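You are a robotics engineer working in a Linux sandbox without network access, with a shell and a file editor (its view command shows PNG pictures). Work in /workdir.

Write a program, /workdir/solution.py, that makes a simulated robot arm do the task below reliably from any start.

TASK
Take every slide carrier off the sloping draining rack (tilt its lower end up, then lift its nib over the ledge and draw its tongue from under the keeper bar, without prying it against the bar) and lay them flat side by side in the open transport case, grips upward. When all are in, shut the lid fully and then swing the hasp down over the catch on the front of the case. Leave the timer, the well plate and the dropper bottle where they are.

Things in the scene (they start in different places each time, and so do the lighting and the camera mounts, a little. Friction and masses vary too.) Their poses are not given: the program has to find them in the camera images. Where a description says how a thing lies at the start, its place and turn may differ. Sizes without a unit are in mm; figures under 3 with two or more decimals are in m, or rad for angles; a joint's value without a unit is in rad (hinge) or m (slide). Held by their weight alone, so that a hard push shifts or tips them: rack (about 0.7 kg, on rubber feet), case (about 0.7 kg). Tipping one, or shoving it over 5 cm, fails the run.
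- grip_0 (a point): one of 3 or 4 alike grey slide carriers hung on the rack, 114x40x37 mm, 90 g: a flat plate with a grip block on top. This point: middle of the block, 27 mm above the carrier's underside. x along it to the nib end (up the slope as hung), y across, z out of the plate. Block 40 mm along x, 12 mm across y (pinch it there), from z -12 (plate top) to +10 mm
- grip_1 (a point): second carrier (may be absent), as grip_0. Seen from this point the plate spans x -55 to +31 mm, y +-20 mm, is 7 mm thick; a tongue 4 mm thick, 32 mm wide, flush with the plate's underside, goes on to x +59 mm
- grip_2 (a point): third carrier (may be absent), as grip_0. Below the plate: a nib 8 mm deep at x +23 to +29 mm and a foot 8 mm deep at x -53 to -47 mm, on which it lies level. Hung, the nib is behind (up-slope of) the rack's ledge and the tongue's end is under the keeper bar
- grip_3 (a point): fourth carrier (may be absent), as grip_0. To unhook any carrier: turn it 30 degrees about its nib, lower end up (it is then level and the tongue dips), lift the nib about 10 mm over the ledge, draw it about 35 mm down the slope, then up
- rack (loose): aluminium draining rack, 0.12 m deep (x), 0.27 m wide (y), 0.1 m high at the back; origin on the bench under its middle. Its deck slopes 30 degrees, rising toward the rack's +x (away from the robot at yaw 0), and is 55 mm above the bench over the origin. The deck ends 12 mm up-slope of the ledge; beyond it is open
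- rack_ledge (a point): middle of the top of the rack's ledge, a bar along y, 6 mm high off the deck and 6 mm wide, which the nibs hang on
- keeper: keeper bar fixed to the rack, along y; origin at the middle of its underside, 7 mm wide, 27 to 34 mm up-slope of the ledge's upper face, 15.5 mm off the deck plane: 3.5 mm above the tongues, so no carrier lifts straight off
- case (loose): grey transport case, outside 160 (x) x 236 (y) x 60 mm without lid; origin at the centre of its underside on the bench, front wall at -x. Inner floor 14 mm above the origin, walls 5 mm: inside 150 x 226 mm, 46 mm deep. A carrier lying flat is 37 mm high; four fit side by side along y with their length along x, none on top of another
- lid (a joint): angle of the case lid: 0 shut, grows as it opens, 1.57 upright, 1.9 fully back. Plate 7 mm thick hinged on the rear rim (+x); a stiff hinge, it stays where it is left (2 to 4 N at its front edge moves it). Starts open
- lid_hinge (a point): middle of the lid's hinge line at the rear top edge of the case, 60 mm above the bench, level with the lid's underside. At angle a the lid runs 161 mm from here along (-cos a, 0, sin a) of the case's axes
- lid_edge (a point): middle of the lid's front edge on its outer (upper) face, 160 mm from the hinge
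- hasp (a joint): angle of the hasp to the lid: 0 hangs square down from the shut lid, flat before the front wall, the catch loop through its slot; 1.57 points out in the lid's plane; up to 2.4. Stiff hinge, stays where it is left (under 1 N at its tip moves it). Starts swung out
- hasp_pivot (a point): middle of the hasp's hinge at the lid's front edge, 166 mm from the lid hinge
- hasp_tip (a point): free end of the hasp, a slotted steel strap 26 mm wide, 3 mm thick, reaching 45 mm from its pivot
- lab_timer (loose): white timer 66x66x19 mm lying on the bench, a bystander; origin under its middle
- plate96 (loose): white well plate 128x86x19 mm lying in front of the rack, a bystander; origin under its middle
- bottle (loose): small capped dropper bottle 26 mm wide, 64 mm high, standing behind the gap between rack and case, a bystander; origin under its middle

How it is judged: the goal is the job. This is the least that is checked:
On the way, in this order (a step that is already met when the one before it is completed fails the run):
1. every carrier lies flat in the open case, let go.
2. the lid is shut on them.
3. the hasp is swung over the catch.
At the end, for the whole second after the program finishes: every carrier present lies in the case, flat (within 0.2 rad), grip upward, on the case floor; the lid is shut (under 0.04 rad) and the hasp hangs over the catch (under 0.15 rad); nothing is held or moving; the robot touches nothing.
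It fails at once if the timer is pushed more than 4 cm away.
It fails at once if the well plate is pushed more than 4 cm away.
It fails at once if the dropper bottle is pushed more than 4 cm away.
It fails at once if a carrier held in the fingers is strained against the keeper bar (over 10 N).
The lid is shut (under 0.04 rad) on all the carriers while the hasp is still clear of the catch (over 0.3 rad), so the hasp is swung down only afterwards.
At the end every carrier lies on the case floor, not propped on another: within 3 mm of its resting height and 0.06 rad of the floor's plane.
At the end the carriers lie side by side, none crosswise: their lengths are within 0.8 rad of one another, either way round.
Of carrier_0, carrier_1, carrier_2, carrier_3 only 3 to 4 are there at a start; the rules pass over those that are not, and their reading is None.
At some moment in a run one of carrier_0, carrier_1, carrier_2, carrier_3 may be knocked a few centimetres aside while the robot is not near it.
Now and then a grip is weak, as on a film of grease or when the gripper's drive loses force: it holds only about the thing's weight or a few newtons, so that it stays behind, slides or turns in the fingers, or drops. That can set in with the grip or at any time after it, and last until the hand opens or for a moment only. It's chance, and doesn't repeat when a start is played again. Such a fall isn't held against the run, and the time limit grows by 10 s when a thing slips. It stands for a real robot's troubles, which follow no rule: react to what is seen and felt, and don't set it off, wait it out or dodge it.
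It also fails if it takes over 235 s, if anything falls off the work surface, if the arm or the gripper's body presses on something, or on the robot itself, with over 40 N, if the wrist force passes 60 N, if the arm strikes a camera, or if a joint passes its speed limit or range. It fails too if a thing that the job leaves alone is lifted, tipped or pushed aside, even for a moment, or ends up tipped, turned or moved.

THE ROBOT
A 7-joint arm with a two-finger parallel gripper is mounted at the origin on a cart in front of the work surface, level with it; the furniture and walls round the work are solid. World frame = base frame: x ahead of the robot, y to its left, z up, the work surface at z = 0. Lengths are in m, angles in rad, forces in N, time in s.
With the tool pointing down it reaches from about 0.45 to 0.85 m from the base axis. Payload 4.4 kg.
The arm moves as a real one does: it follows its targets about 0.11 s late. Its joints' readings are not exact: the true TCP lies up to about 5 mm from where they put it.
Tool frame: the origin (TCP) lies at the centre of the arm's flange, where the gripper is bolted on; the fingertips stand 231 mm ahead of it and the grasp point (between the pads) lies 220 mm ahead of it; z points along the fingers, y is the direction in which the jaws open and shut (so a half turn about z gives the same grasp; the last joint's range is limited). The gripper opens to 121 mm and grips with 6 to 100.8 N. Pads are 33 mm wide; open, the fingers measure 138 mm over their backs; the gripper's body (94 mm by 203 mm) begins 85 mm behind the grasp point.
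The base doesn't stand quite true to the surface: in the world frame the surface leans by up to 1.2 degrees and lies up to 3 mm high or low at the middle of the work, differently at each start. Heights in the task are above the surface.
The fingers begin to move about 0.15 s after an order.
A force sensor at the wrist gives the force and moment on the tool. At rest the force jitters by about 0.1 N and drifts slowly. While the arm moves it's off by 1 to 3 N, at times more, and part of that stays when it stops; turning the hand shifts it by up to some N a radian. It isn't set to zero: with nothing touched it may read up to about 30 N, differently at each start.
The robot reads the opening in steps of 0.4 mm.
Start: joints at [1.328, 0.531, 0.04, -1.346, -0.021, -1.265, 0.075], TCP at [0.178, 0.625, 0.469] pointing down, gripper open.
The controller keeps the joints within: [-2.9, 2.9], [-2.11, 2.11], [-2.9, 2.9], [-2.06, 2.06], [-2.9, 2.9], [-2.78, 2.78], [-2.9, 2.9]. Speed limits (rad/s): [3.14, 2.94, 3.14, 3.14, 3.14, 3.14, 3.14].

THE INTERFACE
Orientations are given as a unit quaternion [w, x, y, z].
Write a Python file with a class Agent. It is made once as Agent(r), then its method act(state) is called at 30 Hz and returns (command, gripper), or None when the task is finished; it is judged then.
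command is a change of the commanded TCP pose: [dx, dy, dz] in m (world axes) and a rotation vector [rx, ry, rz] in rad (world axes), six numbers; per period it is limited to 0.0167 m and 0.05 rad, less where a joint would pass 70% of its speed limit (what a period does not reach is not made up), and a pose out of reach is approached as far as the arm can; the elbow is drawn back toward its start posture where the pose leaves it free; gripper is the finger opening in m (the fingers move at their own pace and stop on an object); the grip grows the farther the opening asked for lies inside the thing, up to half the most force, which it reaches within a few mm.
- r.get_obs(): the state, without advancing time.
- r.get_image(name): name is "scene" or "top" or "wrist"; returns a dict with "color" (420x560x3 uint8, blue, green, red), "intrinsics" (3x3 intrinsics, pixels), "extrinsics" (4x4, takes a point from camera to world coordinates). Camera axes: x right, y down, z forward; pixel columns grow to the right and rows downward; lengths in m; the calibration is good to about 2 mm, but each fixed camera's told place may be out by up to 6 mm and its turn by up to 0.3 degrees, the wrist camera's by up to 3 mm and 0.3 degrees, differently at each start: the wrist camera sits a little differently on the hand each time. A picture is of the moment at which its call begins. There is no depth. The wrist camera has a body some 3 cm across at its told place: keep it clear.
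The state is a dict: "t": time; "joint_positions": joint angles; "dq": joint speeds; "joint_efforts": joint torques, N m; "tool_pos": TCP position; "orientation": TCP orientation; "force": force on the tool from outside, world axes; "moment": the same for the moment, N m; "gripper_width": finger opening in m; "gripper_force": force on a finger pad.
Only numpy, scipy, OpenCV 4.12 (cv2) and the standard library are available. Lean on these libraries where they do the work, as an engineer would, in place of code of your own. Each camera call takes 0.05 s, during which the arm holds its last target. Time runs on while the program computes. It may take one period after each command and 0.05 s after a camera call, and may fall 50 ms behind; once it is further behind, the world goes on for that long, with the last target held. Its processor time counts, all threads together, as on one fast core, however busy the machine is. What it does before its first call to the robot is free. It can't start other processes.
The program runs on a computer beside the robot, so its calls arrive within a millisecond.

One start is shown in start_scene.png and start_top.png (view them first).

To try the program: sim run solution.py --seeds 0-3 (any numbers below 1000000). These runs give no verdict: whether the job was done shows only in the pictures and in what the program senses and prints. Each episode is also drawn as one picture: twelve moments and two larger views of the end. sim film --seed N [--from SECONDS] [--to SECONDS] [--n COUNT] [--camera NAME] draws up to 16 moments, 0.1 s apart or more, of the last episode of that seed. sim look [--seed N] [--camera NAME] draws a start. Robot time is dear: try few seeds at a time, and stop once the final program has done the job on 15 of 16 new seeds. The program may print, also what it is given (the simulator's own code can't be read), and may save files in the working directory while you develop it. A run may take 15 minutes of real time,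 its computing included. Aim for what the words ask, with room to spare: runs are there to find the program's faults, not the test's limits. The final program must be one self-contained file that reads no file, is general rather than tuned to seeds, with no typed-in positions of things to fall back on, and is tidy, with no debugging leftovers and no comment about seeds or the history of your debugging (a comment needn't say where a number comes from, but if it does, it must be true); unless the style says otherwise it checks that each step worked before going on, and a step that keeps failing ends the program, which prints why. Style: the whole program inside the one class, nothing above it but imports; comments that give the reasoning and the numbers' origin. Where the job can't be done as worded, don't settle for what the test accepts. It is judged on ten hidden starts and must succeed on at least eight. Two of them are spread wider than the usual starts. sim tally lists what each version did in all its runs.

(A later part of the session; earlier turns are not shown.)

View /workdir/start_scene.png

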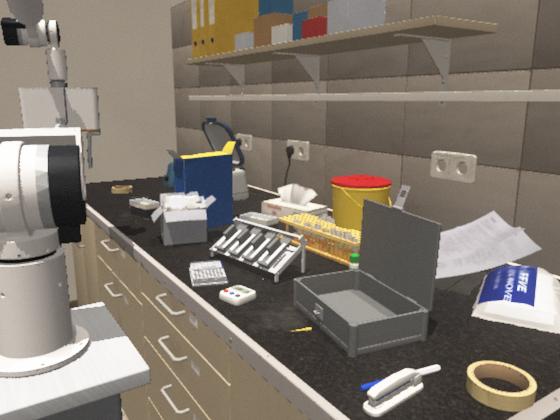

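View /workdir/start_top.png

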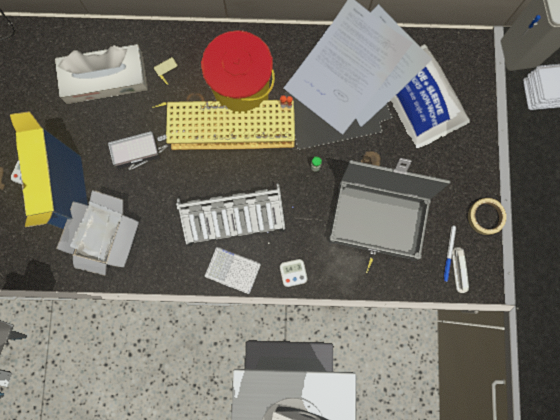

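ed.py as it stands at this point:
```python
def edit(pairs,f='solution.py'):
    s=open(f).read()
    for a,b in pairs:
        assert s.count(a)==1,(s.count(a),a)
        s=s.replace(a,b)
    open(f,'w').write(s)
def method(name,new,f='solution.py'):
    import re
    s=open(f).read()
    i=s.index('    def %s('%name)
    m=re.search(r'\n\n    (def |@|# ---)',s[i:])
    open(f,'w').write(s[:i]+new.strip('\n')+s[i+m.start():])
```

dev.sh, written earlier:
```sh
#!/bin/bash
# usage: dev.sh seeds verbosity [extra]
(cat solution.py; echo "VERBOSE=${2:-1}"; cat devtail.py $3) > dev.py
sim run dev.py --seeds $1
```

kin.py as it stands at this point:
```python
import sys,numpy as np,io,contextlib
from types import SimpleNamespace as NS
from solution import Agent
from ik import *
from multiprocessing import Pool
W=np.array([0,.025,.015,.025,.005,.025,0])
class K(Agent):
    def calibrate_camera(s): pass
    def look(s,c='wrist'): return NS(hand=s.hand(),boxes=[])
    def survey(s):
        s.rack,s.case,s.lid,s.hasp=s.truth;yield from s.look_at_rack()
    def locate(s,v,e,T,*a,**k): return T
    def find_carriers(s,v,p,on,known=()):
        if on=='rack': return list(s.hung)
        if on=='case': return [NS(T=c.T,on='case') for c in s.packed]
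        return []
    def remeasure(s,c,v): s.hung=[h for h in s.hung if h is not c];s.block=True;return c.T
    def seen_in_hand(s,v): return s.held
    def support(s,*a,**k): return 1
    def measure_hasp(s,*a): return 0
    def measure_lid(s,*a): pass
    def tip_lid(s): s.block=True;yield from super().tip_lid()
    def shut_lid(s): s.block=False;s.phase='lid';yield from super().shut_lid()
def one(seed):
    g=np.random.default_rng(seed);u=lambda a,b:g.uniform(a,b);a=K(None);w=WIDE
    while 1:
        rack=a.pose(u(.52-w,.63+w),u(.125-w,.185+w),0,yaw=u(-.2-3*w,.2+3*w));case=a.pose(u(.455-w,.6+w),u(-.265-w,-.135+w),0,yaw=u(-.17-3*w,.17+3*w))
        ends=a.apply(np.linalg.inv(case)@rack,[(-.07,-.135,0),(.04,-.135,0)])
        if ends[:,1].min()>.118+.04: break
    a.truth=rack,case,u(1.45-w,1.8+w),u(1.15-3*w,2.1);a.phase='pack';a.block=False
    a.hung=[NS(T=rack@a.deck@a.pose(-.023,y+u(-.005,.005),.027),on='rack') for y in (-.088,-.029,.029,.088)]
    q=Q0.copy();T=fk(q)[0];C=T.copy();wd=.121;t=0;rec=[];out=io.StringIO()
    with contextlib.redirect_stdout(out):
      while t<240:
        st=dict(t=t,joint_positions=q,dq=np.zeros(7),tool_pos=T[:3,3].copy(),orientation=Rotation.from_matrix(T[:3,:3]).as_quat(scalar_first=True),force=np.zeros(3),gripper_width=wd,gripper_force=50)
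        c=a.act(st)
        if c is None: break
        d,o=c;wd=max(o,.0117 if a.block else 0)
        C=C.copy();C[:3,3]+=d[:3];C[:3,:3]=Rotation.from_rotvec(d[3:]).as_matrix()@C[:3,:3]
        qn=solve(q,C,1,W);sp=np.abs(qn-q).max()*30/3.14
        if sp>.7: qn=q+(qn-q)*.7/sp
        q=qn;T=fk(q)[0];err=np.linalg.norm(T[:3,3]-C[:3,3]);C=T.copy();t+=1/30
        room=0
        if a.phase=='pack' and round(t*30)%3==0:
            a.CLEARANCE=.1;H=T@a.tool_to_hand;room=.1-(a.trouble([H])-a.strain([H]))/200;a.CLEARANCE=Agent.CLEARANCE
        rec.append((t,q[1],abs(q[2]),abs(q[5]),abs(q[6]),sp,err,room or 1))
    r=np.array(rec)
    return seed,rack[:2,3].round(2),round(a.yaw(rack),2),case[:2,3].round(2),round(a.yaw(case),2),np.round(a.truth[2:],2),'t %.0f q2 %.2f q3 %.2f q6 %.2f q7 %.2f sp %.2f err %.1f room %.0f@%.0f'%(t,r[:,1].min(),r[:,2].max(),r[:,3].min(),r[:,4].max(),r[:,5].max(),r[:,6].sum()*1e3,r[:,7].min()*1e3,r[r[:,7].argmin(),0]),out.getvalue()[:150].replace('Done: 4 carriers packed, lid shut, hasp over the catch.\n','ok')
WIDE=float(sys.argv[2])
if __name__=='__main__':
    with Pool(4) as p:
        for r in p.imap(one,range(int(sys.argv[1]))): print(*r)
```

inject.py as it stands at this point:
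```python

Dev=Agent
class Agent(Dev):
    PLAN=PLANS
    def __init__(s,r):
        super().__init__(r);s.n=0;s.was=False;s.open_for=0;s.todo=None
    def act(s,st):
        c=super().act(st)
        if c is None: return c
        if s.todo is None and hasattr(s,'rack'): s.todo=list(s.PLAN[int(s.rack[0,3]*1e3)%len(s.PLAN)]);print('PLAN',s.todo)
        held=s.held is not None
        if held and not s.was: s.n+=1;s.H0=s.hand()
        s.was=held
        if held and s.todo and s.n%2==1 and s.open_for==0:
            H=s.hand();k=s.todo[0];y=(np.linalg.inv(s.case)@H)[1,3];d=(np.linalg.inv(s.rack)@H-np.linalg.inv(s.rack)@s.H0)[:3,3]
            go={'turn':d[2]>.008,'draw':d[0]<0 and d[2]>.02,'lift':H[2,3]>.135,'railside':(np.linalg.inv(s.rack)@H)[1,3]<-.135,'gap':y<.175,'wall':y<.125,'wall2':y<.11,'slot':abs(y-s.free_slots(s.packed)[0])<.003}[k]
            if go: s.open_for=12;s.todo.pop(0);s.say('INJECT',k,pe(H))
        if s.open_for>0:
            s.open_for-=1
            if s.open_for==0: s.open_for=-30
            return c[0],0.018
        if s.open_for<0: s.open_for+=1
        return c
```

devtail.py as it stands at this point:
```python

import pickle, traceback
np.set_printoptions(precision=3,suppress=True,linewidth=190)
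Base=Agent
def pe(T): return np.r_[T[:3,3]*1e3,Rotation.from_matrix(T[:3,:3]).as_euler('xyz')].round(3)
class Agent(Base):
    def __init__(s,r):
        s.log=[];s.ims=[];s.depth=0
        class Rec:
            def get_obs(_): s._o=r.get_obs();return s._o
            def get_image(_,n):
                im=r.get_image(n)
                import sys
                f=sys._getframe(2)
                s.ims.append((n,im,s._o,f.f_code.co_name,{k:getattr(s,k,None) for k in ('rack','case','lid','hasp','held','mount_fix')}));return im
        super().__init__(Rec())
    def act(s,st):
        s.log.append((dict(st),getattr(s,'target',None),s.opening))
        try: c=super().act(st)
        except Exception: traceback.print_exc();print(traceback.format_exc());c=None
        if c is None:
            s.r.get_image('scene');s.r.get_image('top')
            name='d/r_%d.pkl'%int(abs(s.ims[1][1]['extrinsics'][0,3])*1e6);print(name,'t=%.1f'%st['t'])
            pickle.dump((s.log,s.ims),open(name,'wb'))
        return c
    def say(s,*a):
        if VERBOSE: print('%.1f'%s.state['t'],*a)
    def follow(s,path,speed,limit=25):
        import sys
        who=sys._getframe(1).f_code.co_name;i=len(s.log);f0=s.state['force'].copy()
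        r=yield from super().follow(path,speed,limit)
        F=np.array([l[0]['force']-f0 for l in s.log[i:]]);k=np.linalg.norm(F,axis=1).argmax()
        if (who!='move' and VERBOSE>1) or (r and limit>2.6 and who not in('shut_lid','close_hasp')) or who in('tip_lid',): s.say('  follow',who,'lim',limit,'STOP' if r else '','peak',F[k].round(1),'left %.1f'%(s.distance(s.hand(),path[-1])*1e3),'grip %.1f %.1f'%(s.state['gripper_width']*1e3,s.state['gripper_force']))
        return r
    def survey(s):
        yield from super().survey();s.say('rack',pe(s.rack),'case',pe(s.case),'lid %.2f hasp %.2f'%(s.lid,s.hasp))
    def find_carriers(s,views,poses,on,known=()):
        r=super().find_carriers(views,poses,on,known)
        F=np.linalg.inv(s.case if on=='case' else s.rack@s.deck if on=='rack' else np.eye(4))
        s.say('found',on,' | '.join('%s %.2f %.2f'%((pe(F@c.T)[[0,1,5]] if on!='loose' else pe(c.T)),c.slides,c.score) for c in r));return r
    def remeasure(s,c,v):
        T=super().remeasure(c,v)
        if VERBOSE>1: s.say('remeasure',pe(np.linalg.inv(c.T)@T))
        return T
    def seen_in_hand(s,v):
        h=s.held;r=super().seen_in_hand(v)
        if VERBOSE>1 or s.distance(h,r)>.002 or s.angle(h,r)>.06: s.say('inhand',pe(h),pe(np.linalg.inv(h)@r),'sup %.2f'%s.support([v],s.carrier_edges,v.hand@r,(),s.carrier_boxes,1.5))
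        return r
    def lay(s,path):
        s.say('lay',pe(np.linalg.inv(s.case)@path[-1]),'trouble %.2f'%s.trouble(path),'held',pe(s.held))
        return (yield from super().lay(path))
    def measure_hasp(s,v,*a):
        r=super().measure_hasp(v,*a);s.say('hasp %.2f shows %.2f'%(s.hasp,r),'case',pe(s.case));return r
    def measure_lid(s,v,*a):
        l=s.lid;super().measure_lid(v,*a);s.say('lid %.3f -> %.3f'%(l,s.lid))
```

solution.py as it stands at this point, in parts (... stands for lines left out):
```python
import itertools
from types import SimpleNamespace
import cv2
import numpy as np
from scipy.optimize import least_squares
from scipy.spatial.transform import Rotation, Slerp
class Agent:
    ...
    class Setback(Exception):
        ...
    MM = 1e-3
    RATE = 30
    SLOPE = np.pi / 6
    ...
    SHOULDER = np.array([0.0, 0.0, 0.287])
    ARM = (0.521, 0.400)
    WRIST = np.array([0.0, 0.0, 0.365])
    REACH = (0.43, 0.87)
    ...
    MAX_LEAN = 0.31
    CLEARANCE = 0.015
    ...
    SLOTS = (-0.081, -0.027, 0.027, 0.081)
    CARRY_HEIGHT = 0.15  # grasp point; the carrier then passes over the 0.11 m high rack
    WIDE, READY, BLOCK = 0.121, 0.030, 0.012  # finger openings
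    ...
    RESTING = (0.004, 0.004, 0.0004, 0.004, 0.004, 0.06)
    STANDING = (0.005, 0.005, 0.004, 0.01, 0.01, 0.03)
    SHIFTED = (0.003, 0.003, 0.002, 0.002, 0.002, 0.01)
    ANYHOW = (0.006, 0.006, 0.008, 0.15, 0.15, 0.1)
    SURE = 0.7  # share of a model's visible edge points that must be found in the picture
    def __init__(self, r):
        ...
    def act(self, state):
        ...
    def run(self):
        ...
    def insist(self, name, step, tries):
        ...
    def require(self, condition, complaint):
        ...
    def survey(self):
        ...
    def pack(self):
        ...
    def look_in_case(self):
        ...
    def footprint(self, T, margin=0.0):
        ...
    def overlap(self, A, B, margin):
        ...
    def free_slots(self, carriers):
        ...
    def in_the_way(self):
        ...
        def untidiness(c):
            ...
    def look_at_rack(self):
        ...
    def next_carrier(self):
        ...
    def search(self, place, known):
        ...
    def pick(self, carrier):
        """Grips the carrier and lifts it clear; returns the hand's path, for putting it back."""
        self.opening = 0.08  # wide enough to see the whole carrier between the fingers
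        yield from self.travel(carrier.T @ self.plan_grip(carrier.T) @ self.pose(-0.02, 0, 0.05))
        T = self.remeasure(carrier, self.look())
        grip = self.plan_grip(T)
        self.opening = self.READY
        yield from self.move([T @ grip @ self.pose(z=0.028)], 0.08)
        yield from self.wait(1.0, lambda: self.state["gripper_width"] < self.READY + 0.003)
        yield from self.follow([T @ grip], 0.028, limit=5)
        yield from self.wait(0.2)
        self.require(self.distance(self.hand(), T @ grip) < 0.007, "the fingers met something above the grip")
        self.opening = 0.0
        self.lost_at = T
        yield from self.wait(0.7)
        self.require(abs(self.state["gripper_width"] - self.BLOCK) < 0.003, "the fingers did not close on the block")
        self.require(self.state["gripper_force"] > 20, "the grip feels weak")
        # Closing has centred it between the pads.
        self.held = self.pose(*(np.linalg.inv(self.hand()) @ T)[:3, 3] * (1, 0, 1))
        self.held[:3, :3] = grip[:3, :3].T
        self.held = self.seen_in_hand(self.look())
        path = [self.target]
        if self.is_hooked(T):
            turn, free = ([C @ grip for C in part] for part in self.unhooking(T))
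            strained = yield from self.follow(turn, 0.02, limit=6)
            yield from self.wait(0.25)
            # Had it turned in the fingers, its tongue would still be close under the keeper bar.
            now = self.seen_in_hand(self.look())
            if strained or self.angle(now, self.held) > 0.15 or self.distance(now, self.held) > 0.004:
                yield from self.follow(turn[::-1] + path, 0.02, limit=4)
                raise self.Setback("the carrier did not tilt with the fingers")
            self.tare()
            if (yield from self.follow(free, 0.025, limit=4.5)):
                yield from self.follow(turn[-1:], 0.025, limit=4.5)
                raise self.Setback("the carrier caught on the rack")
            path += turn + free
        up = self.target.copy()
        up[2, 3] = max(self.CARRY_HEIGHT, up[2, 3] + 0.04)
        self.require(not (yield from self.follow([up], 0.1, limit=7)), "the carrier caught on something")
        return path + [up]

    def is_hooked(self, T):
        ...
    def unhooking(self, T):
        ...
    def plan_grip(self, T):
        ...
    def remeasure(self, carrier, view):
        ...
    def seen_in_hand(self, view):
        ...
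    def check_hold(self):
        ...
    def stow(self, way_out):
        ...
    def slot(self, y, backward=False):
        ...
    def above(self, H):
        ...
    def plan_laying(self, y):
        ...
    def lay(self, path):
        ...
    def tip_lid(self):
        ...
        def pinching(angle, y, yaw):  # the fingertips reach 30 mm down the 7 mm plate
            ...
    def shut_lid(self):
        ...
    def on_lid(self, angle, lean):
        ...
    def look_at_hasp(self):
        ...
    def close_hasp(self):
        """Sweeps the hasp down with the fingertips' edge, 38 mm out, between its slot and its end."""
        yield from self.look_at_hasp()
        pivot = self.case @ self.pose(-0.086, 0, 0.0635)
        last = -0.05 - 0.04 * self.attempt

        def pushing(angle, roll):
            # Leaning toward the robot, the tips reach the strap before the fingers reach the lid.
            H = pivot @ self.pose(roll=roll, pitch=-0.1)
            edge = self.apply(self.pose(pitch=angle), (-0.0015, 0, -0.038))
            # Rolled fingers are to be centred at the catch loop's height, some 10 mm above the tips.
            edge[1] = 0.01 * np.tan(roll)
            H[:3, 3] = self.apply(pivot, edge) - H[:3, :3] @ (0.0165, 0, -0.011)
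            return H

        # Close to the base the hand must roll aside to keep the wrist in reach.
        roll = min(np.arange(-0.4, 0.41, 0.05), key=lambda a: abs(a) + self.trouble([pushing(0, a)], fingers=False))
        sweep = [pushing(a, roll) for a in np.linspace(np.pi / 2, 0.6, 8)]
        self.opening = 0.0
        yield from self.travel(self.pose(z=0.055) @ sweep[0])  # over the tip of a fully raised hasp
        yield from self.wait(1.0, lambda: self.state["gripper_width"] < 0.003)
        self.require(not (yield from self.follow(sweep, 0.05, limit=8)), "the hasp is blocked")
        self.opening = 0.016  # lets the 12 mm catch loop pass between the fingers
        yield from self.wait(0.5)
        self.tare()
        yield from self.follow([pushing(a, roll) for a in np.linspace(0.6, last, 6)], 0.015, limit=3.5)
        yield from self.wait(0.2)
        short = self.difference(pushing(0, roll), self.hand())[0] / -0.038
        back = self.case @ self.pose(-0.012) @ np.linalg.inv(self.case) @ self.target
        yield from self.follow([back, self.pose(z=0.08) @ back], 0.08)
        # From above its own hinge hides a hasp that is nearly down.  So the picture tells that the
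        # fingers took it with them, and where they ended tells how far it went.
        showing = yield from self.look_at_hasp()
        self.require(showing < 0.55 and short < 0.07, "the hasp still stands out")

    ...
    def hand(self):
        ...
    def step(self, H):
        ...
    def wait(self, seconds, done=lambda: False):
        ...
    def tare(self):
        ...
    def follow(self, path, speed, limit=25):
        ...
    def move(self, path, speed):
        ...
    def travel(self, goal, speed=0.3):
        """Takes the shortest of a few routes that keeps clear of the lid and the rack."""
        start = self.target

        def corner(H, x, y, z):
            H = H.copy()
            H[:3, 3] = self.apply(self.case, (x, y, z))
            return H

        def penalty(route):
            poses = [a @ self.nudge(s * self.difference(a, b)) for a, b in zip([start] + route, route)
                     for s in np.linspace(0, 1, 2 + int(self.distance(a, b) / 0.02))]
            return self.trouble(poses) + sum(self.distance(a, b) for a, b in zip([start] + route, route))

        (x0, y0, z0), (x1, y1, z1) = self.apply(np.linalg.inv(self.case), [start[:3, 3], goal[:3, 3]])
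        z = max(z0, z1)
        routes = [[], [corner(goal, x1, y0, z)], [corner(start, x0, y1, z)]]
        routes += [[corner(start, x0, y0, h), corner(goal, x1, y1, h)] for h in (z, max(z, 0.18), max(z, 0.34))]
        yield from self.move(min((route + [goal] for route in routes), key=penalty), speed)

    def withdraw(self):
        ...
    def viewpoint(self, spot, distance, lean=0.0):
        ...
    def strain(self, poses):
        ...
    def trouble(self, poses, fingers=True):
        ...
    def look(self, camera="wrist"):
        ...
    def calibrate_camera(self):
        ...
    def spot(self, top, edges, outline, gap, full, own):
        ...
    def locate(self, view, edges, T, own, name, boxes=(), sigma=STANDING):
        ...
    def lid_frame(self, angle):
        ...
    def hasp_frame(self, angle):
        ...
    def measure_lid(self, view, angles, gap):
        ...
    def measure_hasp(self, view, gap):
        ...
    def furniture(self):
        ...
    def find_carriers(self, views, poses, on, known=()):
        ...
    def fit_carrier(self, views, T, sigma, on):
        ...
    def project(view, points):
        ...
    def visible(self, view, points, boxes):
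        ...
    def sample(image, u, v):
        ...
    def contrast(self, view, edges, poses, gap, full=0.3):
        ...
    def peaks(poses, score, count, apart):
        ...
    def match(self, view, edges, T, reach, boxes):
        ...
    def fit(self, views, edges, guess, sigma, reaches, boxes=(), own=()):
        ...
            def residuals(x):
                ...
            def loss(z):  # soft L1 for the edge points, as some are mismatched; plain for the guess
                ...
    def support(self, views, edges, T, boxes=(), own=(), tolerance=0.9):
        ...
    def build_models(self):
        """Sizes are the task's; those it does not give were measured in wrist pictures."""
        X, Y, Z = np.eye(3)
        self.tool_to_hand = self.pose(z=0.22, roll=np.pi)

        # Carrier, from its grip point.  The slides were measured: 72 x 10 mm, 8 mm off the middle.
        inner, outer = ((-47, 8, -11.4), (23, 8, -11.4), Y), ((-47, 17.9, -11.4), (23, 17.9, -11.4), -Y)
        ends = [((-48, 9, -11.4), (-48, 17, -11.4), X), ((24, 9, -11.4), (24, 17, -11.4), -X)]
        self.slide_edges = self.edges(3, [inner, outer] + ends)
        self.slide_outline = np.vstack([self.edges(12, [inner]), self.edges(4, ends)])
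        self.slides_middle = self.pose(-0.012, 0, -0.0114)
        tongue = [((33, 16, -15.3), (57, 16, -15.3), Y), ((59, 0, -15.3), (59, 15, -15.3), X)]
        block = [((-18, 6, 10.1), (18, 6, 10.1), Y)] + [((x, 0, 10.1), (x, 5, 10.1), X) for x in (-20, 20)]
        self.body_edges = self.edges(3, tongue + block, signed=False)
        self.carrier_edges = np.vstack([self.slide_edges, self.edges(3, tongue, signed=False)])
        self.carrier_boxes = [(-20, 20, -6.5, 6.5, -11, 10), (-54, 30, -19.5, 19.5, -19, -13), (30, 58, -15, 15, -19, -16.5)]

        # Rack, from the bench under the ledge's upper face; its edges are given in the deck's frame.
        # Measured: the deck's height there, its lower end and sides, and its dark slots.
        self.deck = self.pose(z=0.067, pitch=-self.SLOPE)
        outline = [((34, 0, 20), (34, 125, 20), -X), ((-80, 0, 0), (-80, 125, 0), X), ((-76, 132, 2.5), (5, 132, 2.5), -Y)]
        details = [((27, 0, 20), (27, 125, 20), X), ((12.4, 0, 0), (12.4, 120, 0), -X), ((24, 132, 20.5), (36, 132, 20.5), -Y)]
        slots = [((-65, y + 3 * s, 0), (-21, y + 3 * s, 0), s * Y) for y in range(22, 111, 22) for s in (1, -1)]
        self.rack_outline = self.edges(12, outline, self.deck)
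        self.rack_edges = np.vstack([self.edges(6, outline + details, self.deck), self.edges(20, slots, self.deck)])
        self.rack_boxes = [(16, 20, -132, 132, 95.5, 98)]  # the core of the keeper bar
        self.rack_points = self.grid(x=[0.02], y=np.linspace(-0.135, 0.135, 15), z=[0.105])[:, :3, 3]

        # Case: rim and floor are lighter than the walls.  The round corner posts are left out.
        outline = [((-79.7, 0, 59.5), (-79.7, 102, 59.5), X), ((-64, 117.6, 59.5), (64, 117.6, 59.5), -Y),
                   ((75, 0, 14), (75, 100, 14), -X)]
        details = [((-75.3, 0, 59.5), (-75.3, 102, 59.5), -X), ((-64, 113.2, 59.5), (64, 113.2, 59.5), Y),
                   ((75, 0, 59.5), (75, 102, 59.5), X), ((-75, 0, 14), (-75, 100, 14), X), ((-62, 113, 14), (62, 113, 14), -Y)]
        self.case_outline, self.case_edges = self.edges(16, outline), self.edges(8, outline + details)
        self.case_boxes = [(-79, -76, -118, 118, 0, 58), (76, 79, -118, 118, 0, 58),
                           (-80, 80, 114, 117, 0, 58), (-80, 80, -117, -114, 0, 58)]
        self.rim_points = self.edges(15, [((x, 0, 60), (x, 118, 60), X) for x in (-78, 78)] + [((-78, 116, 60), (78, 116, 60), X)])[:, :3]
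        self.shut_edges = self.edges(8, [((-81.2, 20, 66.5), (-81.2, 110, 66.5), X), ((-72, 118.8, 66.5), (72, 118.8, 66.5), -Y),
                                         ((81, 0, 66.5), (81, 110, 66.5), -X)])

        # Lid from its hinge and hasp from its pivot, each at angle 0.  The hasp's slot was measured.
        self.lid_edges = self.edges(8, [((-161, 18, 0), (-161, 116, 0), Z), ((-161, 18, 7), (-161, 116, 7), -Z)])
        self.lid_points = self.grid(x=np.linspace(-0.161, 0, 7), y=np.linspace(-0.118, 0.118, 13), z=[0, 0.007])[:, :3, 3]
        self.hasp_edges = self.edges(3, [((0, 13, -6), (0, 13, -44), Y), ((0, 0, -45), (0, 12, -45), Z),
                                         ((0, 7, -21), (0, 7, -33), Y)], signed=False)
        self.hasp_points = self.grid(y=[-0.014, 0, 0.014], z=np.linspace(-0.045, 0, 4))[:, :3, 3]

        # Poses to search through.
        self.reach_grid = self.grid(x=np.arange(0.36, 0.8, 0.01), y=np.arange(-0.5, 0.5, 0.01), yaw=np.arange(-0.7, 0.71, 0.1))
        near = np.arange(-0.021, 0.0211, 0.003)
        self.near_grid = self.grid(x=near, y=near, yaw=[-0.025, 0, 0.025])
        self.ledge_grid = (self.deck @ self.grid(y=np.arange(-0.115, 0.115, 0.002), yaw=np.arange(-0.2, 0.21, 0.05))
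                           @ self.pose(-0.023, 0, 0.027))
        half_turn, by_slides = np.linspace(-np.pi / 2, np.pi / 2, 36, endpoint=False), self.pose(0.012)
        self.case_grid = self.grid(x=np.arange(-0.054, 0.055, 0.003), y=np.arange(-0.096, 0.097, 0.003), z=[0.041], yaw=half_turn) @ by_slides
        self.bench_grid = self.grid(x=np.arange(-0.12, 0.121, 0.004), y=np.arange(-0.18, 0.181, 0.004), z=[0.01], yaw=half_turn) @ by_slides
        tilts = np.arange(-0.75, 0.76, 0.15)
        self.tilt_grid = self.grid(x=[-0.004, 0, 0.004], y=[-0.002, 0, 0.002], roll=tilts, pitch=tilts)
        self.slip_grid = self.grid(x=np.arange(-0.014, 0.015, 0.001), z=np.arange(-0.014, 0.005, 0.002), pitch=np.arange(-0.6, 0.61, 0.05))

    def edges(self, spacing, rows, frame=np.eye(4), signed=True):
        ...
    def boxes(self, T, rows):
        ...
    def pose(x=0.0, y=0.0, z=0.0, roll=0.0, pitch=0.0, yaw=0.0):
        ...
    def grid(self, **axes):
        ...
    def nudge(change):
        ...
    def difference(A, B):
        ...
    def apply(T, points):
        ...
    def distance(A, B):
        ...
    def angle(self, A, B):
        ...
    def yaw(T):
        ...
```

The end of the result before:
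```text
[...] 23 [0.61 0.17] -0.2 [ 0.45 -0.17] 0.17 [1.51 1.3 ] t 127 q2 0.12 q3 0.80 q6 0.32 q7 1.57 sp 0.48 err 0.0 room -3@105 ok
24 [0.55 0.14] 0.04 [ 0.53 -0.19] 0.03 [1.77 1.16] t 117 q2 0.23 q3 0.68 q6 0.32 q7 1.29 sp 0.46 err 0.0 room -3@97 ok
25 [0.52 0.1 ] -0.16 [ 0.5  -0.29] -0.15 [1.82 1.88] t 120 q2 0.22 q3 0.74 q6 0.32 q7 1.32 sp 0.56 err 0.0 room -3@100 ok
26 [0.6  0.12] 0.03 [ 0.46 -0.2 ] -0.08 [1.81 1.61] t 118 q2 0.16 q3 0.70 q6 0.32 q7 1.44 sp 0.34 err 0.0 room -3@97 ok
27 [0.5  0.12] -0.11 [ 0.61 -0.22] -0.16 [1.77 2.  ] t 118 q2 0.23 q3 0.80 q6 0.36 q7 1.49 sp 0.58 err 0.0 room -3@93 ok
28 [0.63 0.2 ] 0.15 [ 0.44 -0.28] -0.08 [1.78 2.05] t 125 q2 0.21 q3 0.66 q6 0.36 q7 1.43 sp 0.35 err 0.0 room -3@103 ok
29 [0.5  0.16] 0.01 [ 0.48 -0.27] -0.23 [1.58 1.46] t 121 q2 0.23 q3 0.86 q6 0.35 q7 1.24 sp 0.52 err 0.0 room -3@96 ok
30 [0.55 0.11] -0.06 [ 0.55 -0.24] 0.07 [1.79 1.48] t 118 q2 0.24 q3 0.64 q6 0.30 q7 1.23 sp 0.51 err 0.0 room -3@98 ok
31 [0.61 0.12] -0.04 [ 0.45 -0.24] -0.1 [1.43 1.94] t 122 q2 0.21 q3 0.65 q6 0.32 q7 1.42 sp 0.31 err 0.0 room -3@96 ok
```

```bash
cd /workdir; python3 - <<'E'
from ed import *
method('trouble','''
    def trouble(self, poses, load=()):
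        """The strain, plus 2 per cm by which the hand comes too near bench, rack, case or lid.

        `load` are further boxes, in the hand's frame, that must keep clear.
        """
        points = np.vstack([self.apply(self.rack, self.rack_points), self.apply(self.case, self.rim_points),
                            self.apply(self.lid_frame(self.lid), self.lid_points),
                            self.apply(self.hasp_frame(self.hasp), self.hasp_points)])
        poses = np.array(poses)
        room = (poses[:, 2] @ self.hand_corners.T).min() - 0.03  # timer and well plate are 19 mm high
        for inverse, low, high in self.hand_boxes + list(load):
            to_box = inverse @ np.linalg.inv(poses)
            local = points @ to_box[:, :3, :3].mT + to_box[:, None, :3, 3]
            outside = np.maximum(low - local, local - high)
            room = min(room, (np.linalg.norm(np.maximum(outside, 0), axis=2) + np.minimum(outside.max(2), 0)).min())
        return self.strain(poses) + 200 * max(0, self.CLEARANCE - room)
''')
edit([('turn[::-1] + path, 0.02','path, 0.02'),
(', fingers=False))','))'),
('''        start = self.target

''','''        start = self.target
        half = max(self.opening, self.state["gripper_width"]) / 2 / self.MM + 10
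        load = self.boxes(np.eye(4), [(-17, 17, -half, half, -11, 85)])
        if self.held is not None:
            load += self.boxes(self.held, [(-55, 59, -20, 20, -24, 10)])

'''),
('return self.trouble(poses) + sum','return self.trouble(poses, load) + sum'),
('''        self.tool_to_hand = self.pose(z=0.22, roll=np.pi)
''','''        self.tool_to_hand = self.pose(z=0.22, roll=np.pi)
        # Gripper body, the arm's wrist above it (taken as 100 mm thick), and the wrist camera.
        hand = [(-47, 47, -102, 102, 85, 205), (-50, 50, -50, 50, 205, 400), (61, 91, -9, 21, 184, 214)]
        self.hand_boxes = self.boxes(np.eye(4), hand)
        self.hand_corners = np.array([(*corner, 1) for _, low, high in self.hand_boxes
                                      for corner in itertools.product(*zip(low, high))])
'''),
])
edit([("a.trouble([H])-a.strain","a.trouble([H],a.boxes(np.eye(4),[(-17,17,-wd*500-9,wd*500+9,-11,85)])+(a.boxes(a.held,[(-55,59,-20,20,-27,10)]) if a.held is not None else []) if H[2,3]>.122 else [])-a.strain"),("s.block=True;yield from super().tip_lid()","s.block=True;s.phase='lid';yield from super().tip_lid()")],'kin.py')
edit([("int(s.rack[0,3]*1e3)%len(s.PLAN)","KEY.get(int(abs(s.ims[1][1]['extrinsics'][0,3])*1e6),int(s.case[0,3]*1e4)%len(s.PLAN))"),
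("if held and s.todo and s.n%2==1","if held and s.todo and s.todo[0]!='block' and s.n%2==1")],'inject.py')
open('inject.py','a').write('''
    def lay(s,path):
        if s.todo==['block'] and len(s.packed)==2:
            s.todo=['blind'];path=[s.case@s.pose(y=.026)@np.linalg.inv(s.case)@H for H in path];s.say('INJECT misplace')
        return (yield from super().lay(path))
    def look_in_case(s):
        if s.todo==['blind']:
            s.todo=[];return True
        return (yield from super().look_in_case())
''')
E
OMP_NUM_THREADS=1 python3 kin.py 24 0.025 | cut -c50-
echo "PLANS=[['draw','gap','slot'],['turn','wall','draw'],['block'],['wall','slot','gap']];KEY={332495:0,361054:1,374733:2,327326:3}" > plans.py; ./dev.sh 3,4,5,6 1 "plans.py inject.py" | grep -v -e ' lay ' -e 'found rack' -e drawn| cut -c1-220
```

```text
] t 115 q2 0.26 q3 0.49 q6 0.32 q7 1.35 sp 0.82 err 0.7 room 10@64 ok
] t 122 q2 0.25 q3 0.73 q6 0.31 q7 1.40 sp 4.74 err 36.5 room 14@17 ok
 t 127 q2 0.12 q3 0.71 q6 0.37 q7 1.51 sp 0.41 err 0.0 room -11@13 ok
] t 120 q2 0.25 q3 0.66 q6 0.44 q7 1.20 sp 0.52 err 0.0 room 16@60 ok
] t 121 q2 0.15 q3 0.72 q6 0.41 q7 1.56 sp 0.31 err 0.0 room 16@87 ok
] t 122 q2 0.25 q3 0.60 q6 0.34 q7 1.14 sp 0.35 err 0.0 room 12@25 ok
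t 130 q2 0.16 q3 0.55 q6 0.35 q7 1.43 sp 0.32 err 0.0 room 11@92 ok
 130 q2 0.15 q3 0.76 q6 0.34 q7 1.49 sp 0.54 err 0.0 room 12@98 ok
] t 117 q2 0.24 q3 0.71 q6 0.31 q7 1.40 sp 0.45 err 0.0 room 13@86 ok
3] t 119 q2 0.23 q3 0.82 q6 0.33 q7 1.26 sp 0.46 err 0.0 room 12@24 ok
4] t 120 q2 0.14 q3 0.75 q6 0.40 q7 1.48 sp 0.31 err 0.0 room 14@86 ok
] t 130 q2 0.14 q3 0.71 q6 0.34 q7 1.68 sp 0.54 err 0.0 room 1@68 ok
19] t 123 q2 0.17 q3 0.77 q6 0.30 q7 1.38 sp 0.50 err 0.0 room 14@47 ok
] t 128 q2 0.25 q3 0.40 q6 0.40 q7 1.29 sp 0.52 err 0.0 room 14@96 ok
] t 114 q2 0.25 q3 0.42 q6 0.32 q7 1.36 sp 0.35 err 0.0 room 15@12 ok
43] t 121 q2 0.14 q3 0.97 q6 0.32 q7 1.69 sp 0.35 err 0.0 room 16@88 ok
95] t 120 q2 0.16 q3 0.79 q6 0.30 q7 1.48 sp 0.43 err 0.0 room 15@80 ok
 t 119 q2 0.25 q3 0.63 q6 0.34 q7 1.17 sp 0.35 err 0.0 room 13@86 ok
9] t 123 q2 0.17 q3 0.60 q6 0.32 q7 1.48 sp 0.37 err 0.0 room 18@83 ok
3] t 124 q2 0.16 q3 0.69 q6 0.31 q7 1.59 sp 0.53 err 0.0 room 15@91 ok
09] t 119 q2 0.25 q3 0.76 q6 0.30 q7 1.29 sp 0.52 err 0.0 room 11@23 ok
] t 119 q2 0.22 q3 0.58 q6 0.37 q7 1.24 sp 0.45 err 0.0 room 11@46 ok
3] t 119 q2 0.24 q3 0.71 q6 0.31 q7 1.15 sp 0.52 err 0.0 room 14@38 ok
] t 129 q2 0.08 q3 0.80 q6 0.32 q7 1.57 sp 0.48 err 0.0 room 9@96 ok
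seed 3: stopped at 235.01 s: out of time (235.01 s, 27.93 s of it while the program computed)
  peaks (forces smoothed over 0.04 s; joint_speed as a share of its limit): {'wrist_N': 23.18, 'joint_speed': 0.48}
  printed:
    0.1 lid 1.571 -> 1.665
    0.1 hasp 1.21 shows 0.34 case [ 533.063 -205.762    0.004   -0.      -0.      -0.122]
    PLAN ['wall', 'slot', 'gap']
    3.3 rack [547.618 179.77   -3.342   0.003   0.     -0.002] case [ 533.063 -205.762    0.004   -0.      -0.      -0.122] lid 1.66 hasp 1.21
    6.5 found case 
    19.8 INJECT wall [489.182 -75.663 137.289   0.005   0.161  -0.056]
    20 s, packing the carriers: the carrier slipped out of the fingers
    22.8 found case 
    29.9 found loose [ 508.456 -128.523   56.67     0.014    0.468   -0.108] 0.99 1.32
    35.3 inhand [ 2.654  0.    -7.865  0.     0.325  0.   ] [ 2.167  0.097 -0.294  0.     0.006 -0.004] sup 0.89
    45.6 found case [ -8.66  -81.147  -0.003] 0.73 1.11
    60.4 INJECT slot [ 501.028 -224.128  121.697    0.01    -0.029   -0.127]
    61 s, packing the carriers: the carrier slipped out of the fingers
    63.4 found case [ -8.335 -83.991  -0.071] 0.87 1.18 | [  9.428 -28.789  -0.52 ] 0.77 1.11
    79.6 found case [ -8.193 -84.226  -0.077] 0.83 1.13 | [-10.68  -27.625  -0.001] 0.79 1.14
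    93.1 INJECT gap [500.752 -24.894 132.192   0.008   0.054  -0.075]
    94 s, packing the carriers: the carrier slipped out of the fingers
    96.0 found case [-10.596 -27.738  -0.005] 0.86 1.20 | [ -8.263 -83.975  -0.07 ] 0.84 1.16
    103.0 found loose 
    107.9 found loose 
    112.7 found loose 
    116.8 found loose 
    121.4 found loose 
    126.4 found loose 
    150.1 found case [-8.831 27.701 -0.003] 0.99 1.24 | [ -8.295 -83.959  -0.071] 0.91 1.21 | [-10.491 -27.676  -0.006] 0.87 1.20
    157.2 found loose 
    162.2 found loose 
    167.0 found loose 
    171.0 found loose 
    175.5 found loose 
    180.4 found loose 
    180 s, packing the carriers: a carrier is nowhere to be seen grip upward
    182.8 found case [-8.738 27.669 -0.003] 0.94 1.24 | [ -8.362 -83.924  -0.072] 0.91 1.23 | [-10.475 -27.672  -0.006] 0.91 1.22
    189.9 found loose 
    194.9 found loose 
    199.7 found loose 
    203.7 found loose 
    208.2 found loose 
    213.2 found loose 
    213 s, packing the carriers: a carrier is nowhere to be seen grip upward
    215.6 found case [-8.74  27.613 -0.003] 0.93 1.28 | [ -8.44  -83.944  -0.072] 0.91 1.24 | [-10.461 -27.71   -0.006] 0.93 1.24
    222.7 found loose 
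    227.7 found loose 
    232.5 found loose 
seed 4: stopped at 68.85 s: the program stopped with an error, or used up its computing time (68.85 s, 2.17 s of it while the program computed)
  peaks (forces smoothed over 0.04 s; joint_speed as a share of its limit): {'wrist_N': 13.09, 'joint_speed': 0.33}
  printed:
    Traceback (most recent call last):
      File "/workdir/dev.py", line 1044, in act
        go={'turn':d[2]>.008,'draw':d[0]<0 and d[2]>.02,'lift':H[2,3]>.135,'railside':(np.linalg.inv(s.rack)@H)[1,3]<-.135,'gap':y<.175,'wall':y<.125,'wall2':y<.11,'slot':abs(y-s.free_slots(s.packed)[0])<.003}[k]
           ~~~~~~~~~~~~~~~~~~~~~~~~~~~~~~~~~~~~~~~~~~~~~~~~~~~~~~~~~~~~~~~~~~~~~~~~~~~~~~~~~~~~~~~~~~~~~~~~~~~~~~~~~~~~~~~~~~~~~~~~~~~~~~~~~~~~~~~~~~~~~~~~~~~~~~~~~~~~~~~~~~~~~~~~~~~~~~~~~~~~~~~~~~~~~~~~~~~~~~^^^
    KeyError: 'blind'
    0.1 lid 1.571 -> 1.615
    0.1 hasp 2.01 shows 0.89 case [ 510.043 -255.369    0.001   -0.       0.      -0.121]
    PLAN ['block']
    3.4 rack [627.443 167.469   0.014   0.001   0.015  -0.113] case [ 510.043 -255.369    0.001   -0.       0.      -0.121] lid 1.61 hasp 2.01
    6.9 found case 
    29.3 found case [ -8.97  -80.378  -0.001] 1.00 1.36
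    52.7 found case [ -8.923 -80.293   0.001] 1.00 1.45 | [-13.891 -26.874  -0.001] 1.00 1.45
    68.8 INJECT misplace
seed 5: stopped at 235.01 s: out of time (235.01 s, 34.9 s of it while the program computed)
  peaks (forces smoothed over 0.04 s; joint_speed as a share of its limit): {'wrist_N': 20.37, 'joint_speed': 0.35}
  printed:
    0.1 lid 1.571 -> 1.715
    0.1 hasp 1.51 shows 0.62 case [ 513.31  -227.421   -0.003    0.      -0.      -0.17 ]
    PLAN ['draw', 'gap', 'slot']
    3.4 rack [603.373 163.915  -0.875   0.012   0.01   -0.192] case [ 513.31  -227.421   -0.003    0.      -0.      -0.17 ] lid 1.71 hasp 1.51
    6.7 found case 
    16.9 INJECT draw [549.78   91.319 108.436   0.015   0.209  -0.187]
    18 s, packing the carriers: the carrier slipped out of the fingers
    21.2 found case 
    26.1 found loose [457.637  97.788  38.802   0.007  -0.166  -0.333] 0.96 1.40
    46.0 found case [ -8.57  -81.178   0.001] 0.90 1.30
    59.8 INJECT gap [513.013 -54.771 135.059   0.016   0.125  -0.178]
    60 s, packing the carriers: the carrier slipped out of the fingers
    62.9 found case [ -8.496 -81.2     0.001] 0.92 1.26
    70.1 found loose 
    74.9 found loose 
    79.9 found loose 
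    84.2 found loose 
    89.1 found loose 
    94.2 found loose 
    117.5 found case [ -9.007 -26.297  -0.001] 1.00 1.41 | [ -8.763 -81.213  -0.001] 0.94 1.30
    124.9 found loose 
    130.0 found loose 
    135.0 found loose 
    139.3 found loose 
    144.2 found loose 
    149.3 found loose 
    149 s, packing the carriers: a carrier is nowhere to be seen grip upward
    151.7 found case [ -8.658 -26.355  -0.003] 1.00 1.41 | [ -8.57  -81.348  -0.001] 0.94 1.27
    159.0 found loose 
    164.1 found loose 
    169.1 found loose 
    173.4 found loose 
    178.3 found loose 
    183.3 found loose 
    183 s, packing the carriers: a carrier is nowhere to be seen grip upward
    185.8 found case [ -8.789 -26.259  -0.002] 1.00 1.45 | [ -8.673 -81.2    -0.   ] 0.93 1.30
    193.1 found loose 
    198.2 found loose 
    203.2 found loose 
    207.5 found loose 
    212.3 found loose 
    217.4 found loose 
    217 s, packing the carriers: a carrier is nowhere to be seen grip upward
    219.8 found case [ -8.827 -26.332  -0.002] 1.00 1.41 | [ -8.591 -81.279  -0.003] 0.93 1.26
    227.2 found loose 
    232.3 found loose 
seed 6: ran (230.61 s, 11.18 s of it while the program computed)
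  peaks (forces smoothed over 0.04 s; joint_speed as a share of its limit): {'wrist_N': 19.07, 'joint_speed': 0.44}
  printed:
    0.1 lid 1.571 -> 1.497
    0.1 hasp 1.93 shows 0.63 case [ 598.425 -235.49     0.004   -0.      -0.      -0.059]
    PLAN ['turn', 'wall', 'draw']
    3.4 rack [531.917 138.043   1.495   0.003   0.026   0.009] case [ 598.425 -235.49     0.004   -0.      -0.      -0.059] lid 1.50 hasp 1.93
    6.6 found case 
    14 s, packing the carriers: the grip feels weak
    18.8 found case 
    26.6 INJECT turn [496.829 133.288  91.659   0.007  -0.127   0.008]
    28.0 inhand [ 6.467  0.029 -4.305 -0.    -0.223  0.002] [ -8.439  -0.046 -12.424   0.001  -0.299  -0.002] sup 0.89
    28.3   follow pick lim 4 STOP peak [-2.4  1.5  7. ] left 26.3 grip 11.3 50.4
    28 s, packing the carriers: the carrier did not tilt with the fingers
    32.7 found case 
    56.8 found case [ -7.4   -80.676  -0.004] 1.00 1.36
    65 s, packing the carriers: the grip feels weak
    70.2 found case [ -8.142 -80.766  -0.005] 1.00 1.37
    84.0 INJECT wall [ 531.265 -107.53   147.225    0.002    0.028   -0.039]
    85 s, packing the carriers: the carrier slipped out of the fingers
    86.9 found case [ -7.542 -80.641  -0.002] 1.00 1.39
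    93.6 found loose [ 567.501 -164.692   61.51     0.019    0.501   -0.057] 1.00 1.42
    109.4 found case [ -7.499 -80.698  -0.006] 1.00 1.38 | [ -9.347 -26.643  -0.004] 1.00 1.37
    120.5 INJECT draw [495.482 227.788 111.741   0.002   0.176   0.007]
    121 s, packing the carriers: the carrier slipped out of the fingers
    125.9 found case [ -7.458 -80.625  -0.004] 1.00 1.41 | [ -3.025 -26.628  -0.003] 0.89 1.16
    131.6 found loose [463.286 227.046  62.162  -0.     -0.434  -0.002] 0.92 1.30
    143.8 inhand [ 6.132  0.029 -3.783 -0.    -0.152  0.001] [-4.627  0.128 -2.273 -0.001 -0.345  0.002] sup 0.81
    148.1 found case [ -7.817 -80.573  -0.004] 1.00 1.39 | [ -8.792 -26.666  -0.006] 1.00 1.36
    152.3 found case [ -7.724 -80.666  -0.001] 1.00 1.37 | [ -8.825 -26.764  -0.005] 1.00 1.34
    156.6 found case [ -7.627 -80.615   0.   ] 1.00 1.35 | [ -8.67  -26.72   -0.003] 1.00 1.44
    163.3   follow stow lim 6 STOP peak [-2.4  0.7 14.3] left 1.5 grip 11.7 50.4
    163 s, packing the carriers: no slot was free, so the carrier was put back
    169.3 found case [ -7.995 -80.627  -0.002] 1.00 1.41 | [ -2.949 -26.634  -0.004] 0.90 1.15
    174.1 found loose [462.97  226.491  62.386   0.005  -0.418   0.002] 0.91 1.31
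    193.0 found case [ -7.942 -80.726  -0.003] 1.00 1.30 | [ -9.241 -26.631  -0.004] 1.00 1.41 | [-13.531  27.664  -0.004] 1.00 1.31
    198.3 found loose 
    202.8 lid 1.497 -> 1.483
    205.5   follow tip_lid lim 5  peak [-0.7 -0.4  0.5] left 0.3 grip 60.1 0.0
    207.9   follow tip_lid lim 25  peak [0.7 0.3 8.3] left 1.0 grip 6.8 50.5
    209.5 lid 1.150 -> 1.152
    220.7 hasp 1.39 shows 1.00 case [ 584.97  -230.851    1.053    0.007    0.023   -0.054]
    229.0 hasp 0.59 shows 0.19 case [ 585.24  -230.737    0.892    0.007    0.023   -0.055]
    Done: 3 carriers packed, lid shut, hasp over the catch.
    d/r_361054.pkl t=229.0
4 run
```

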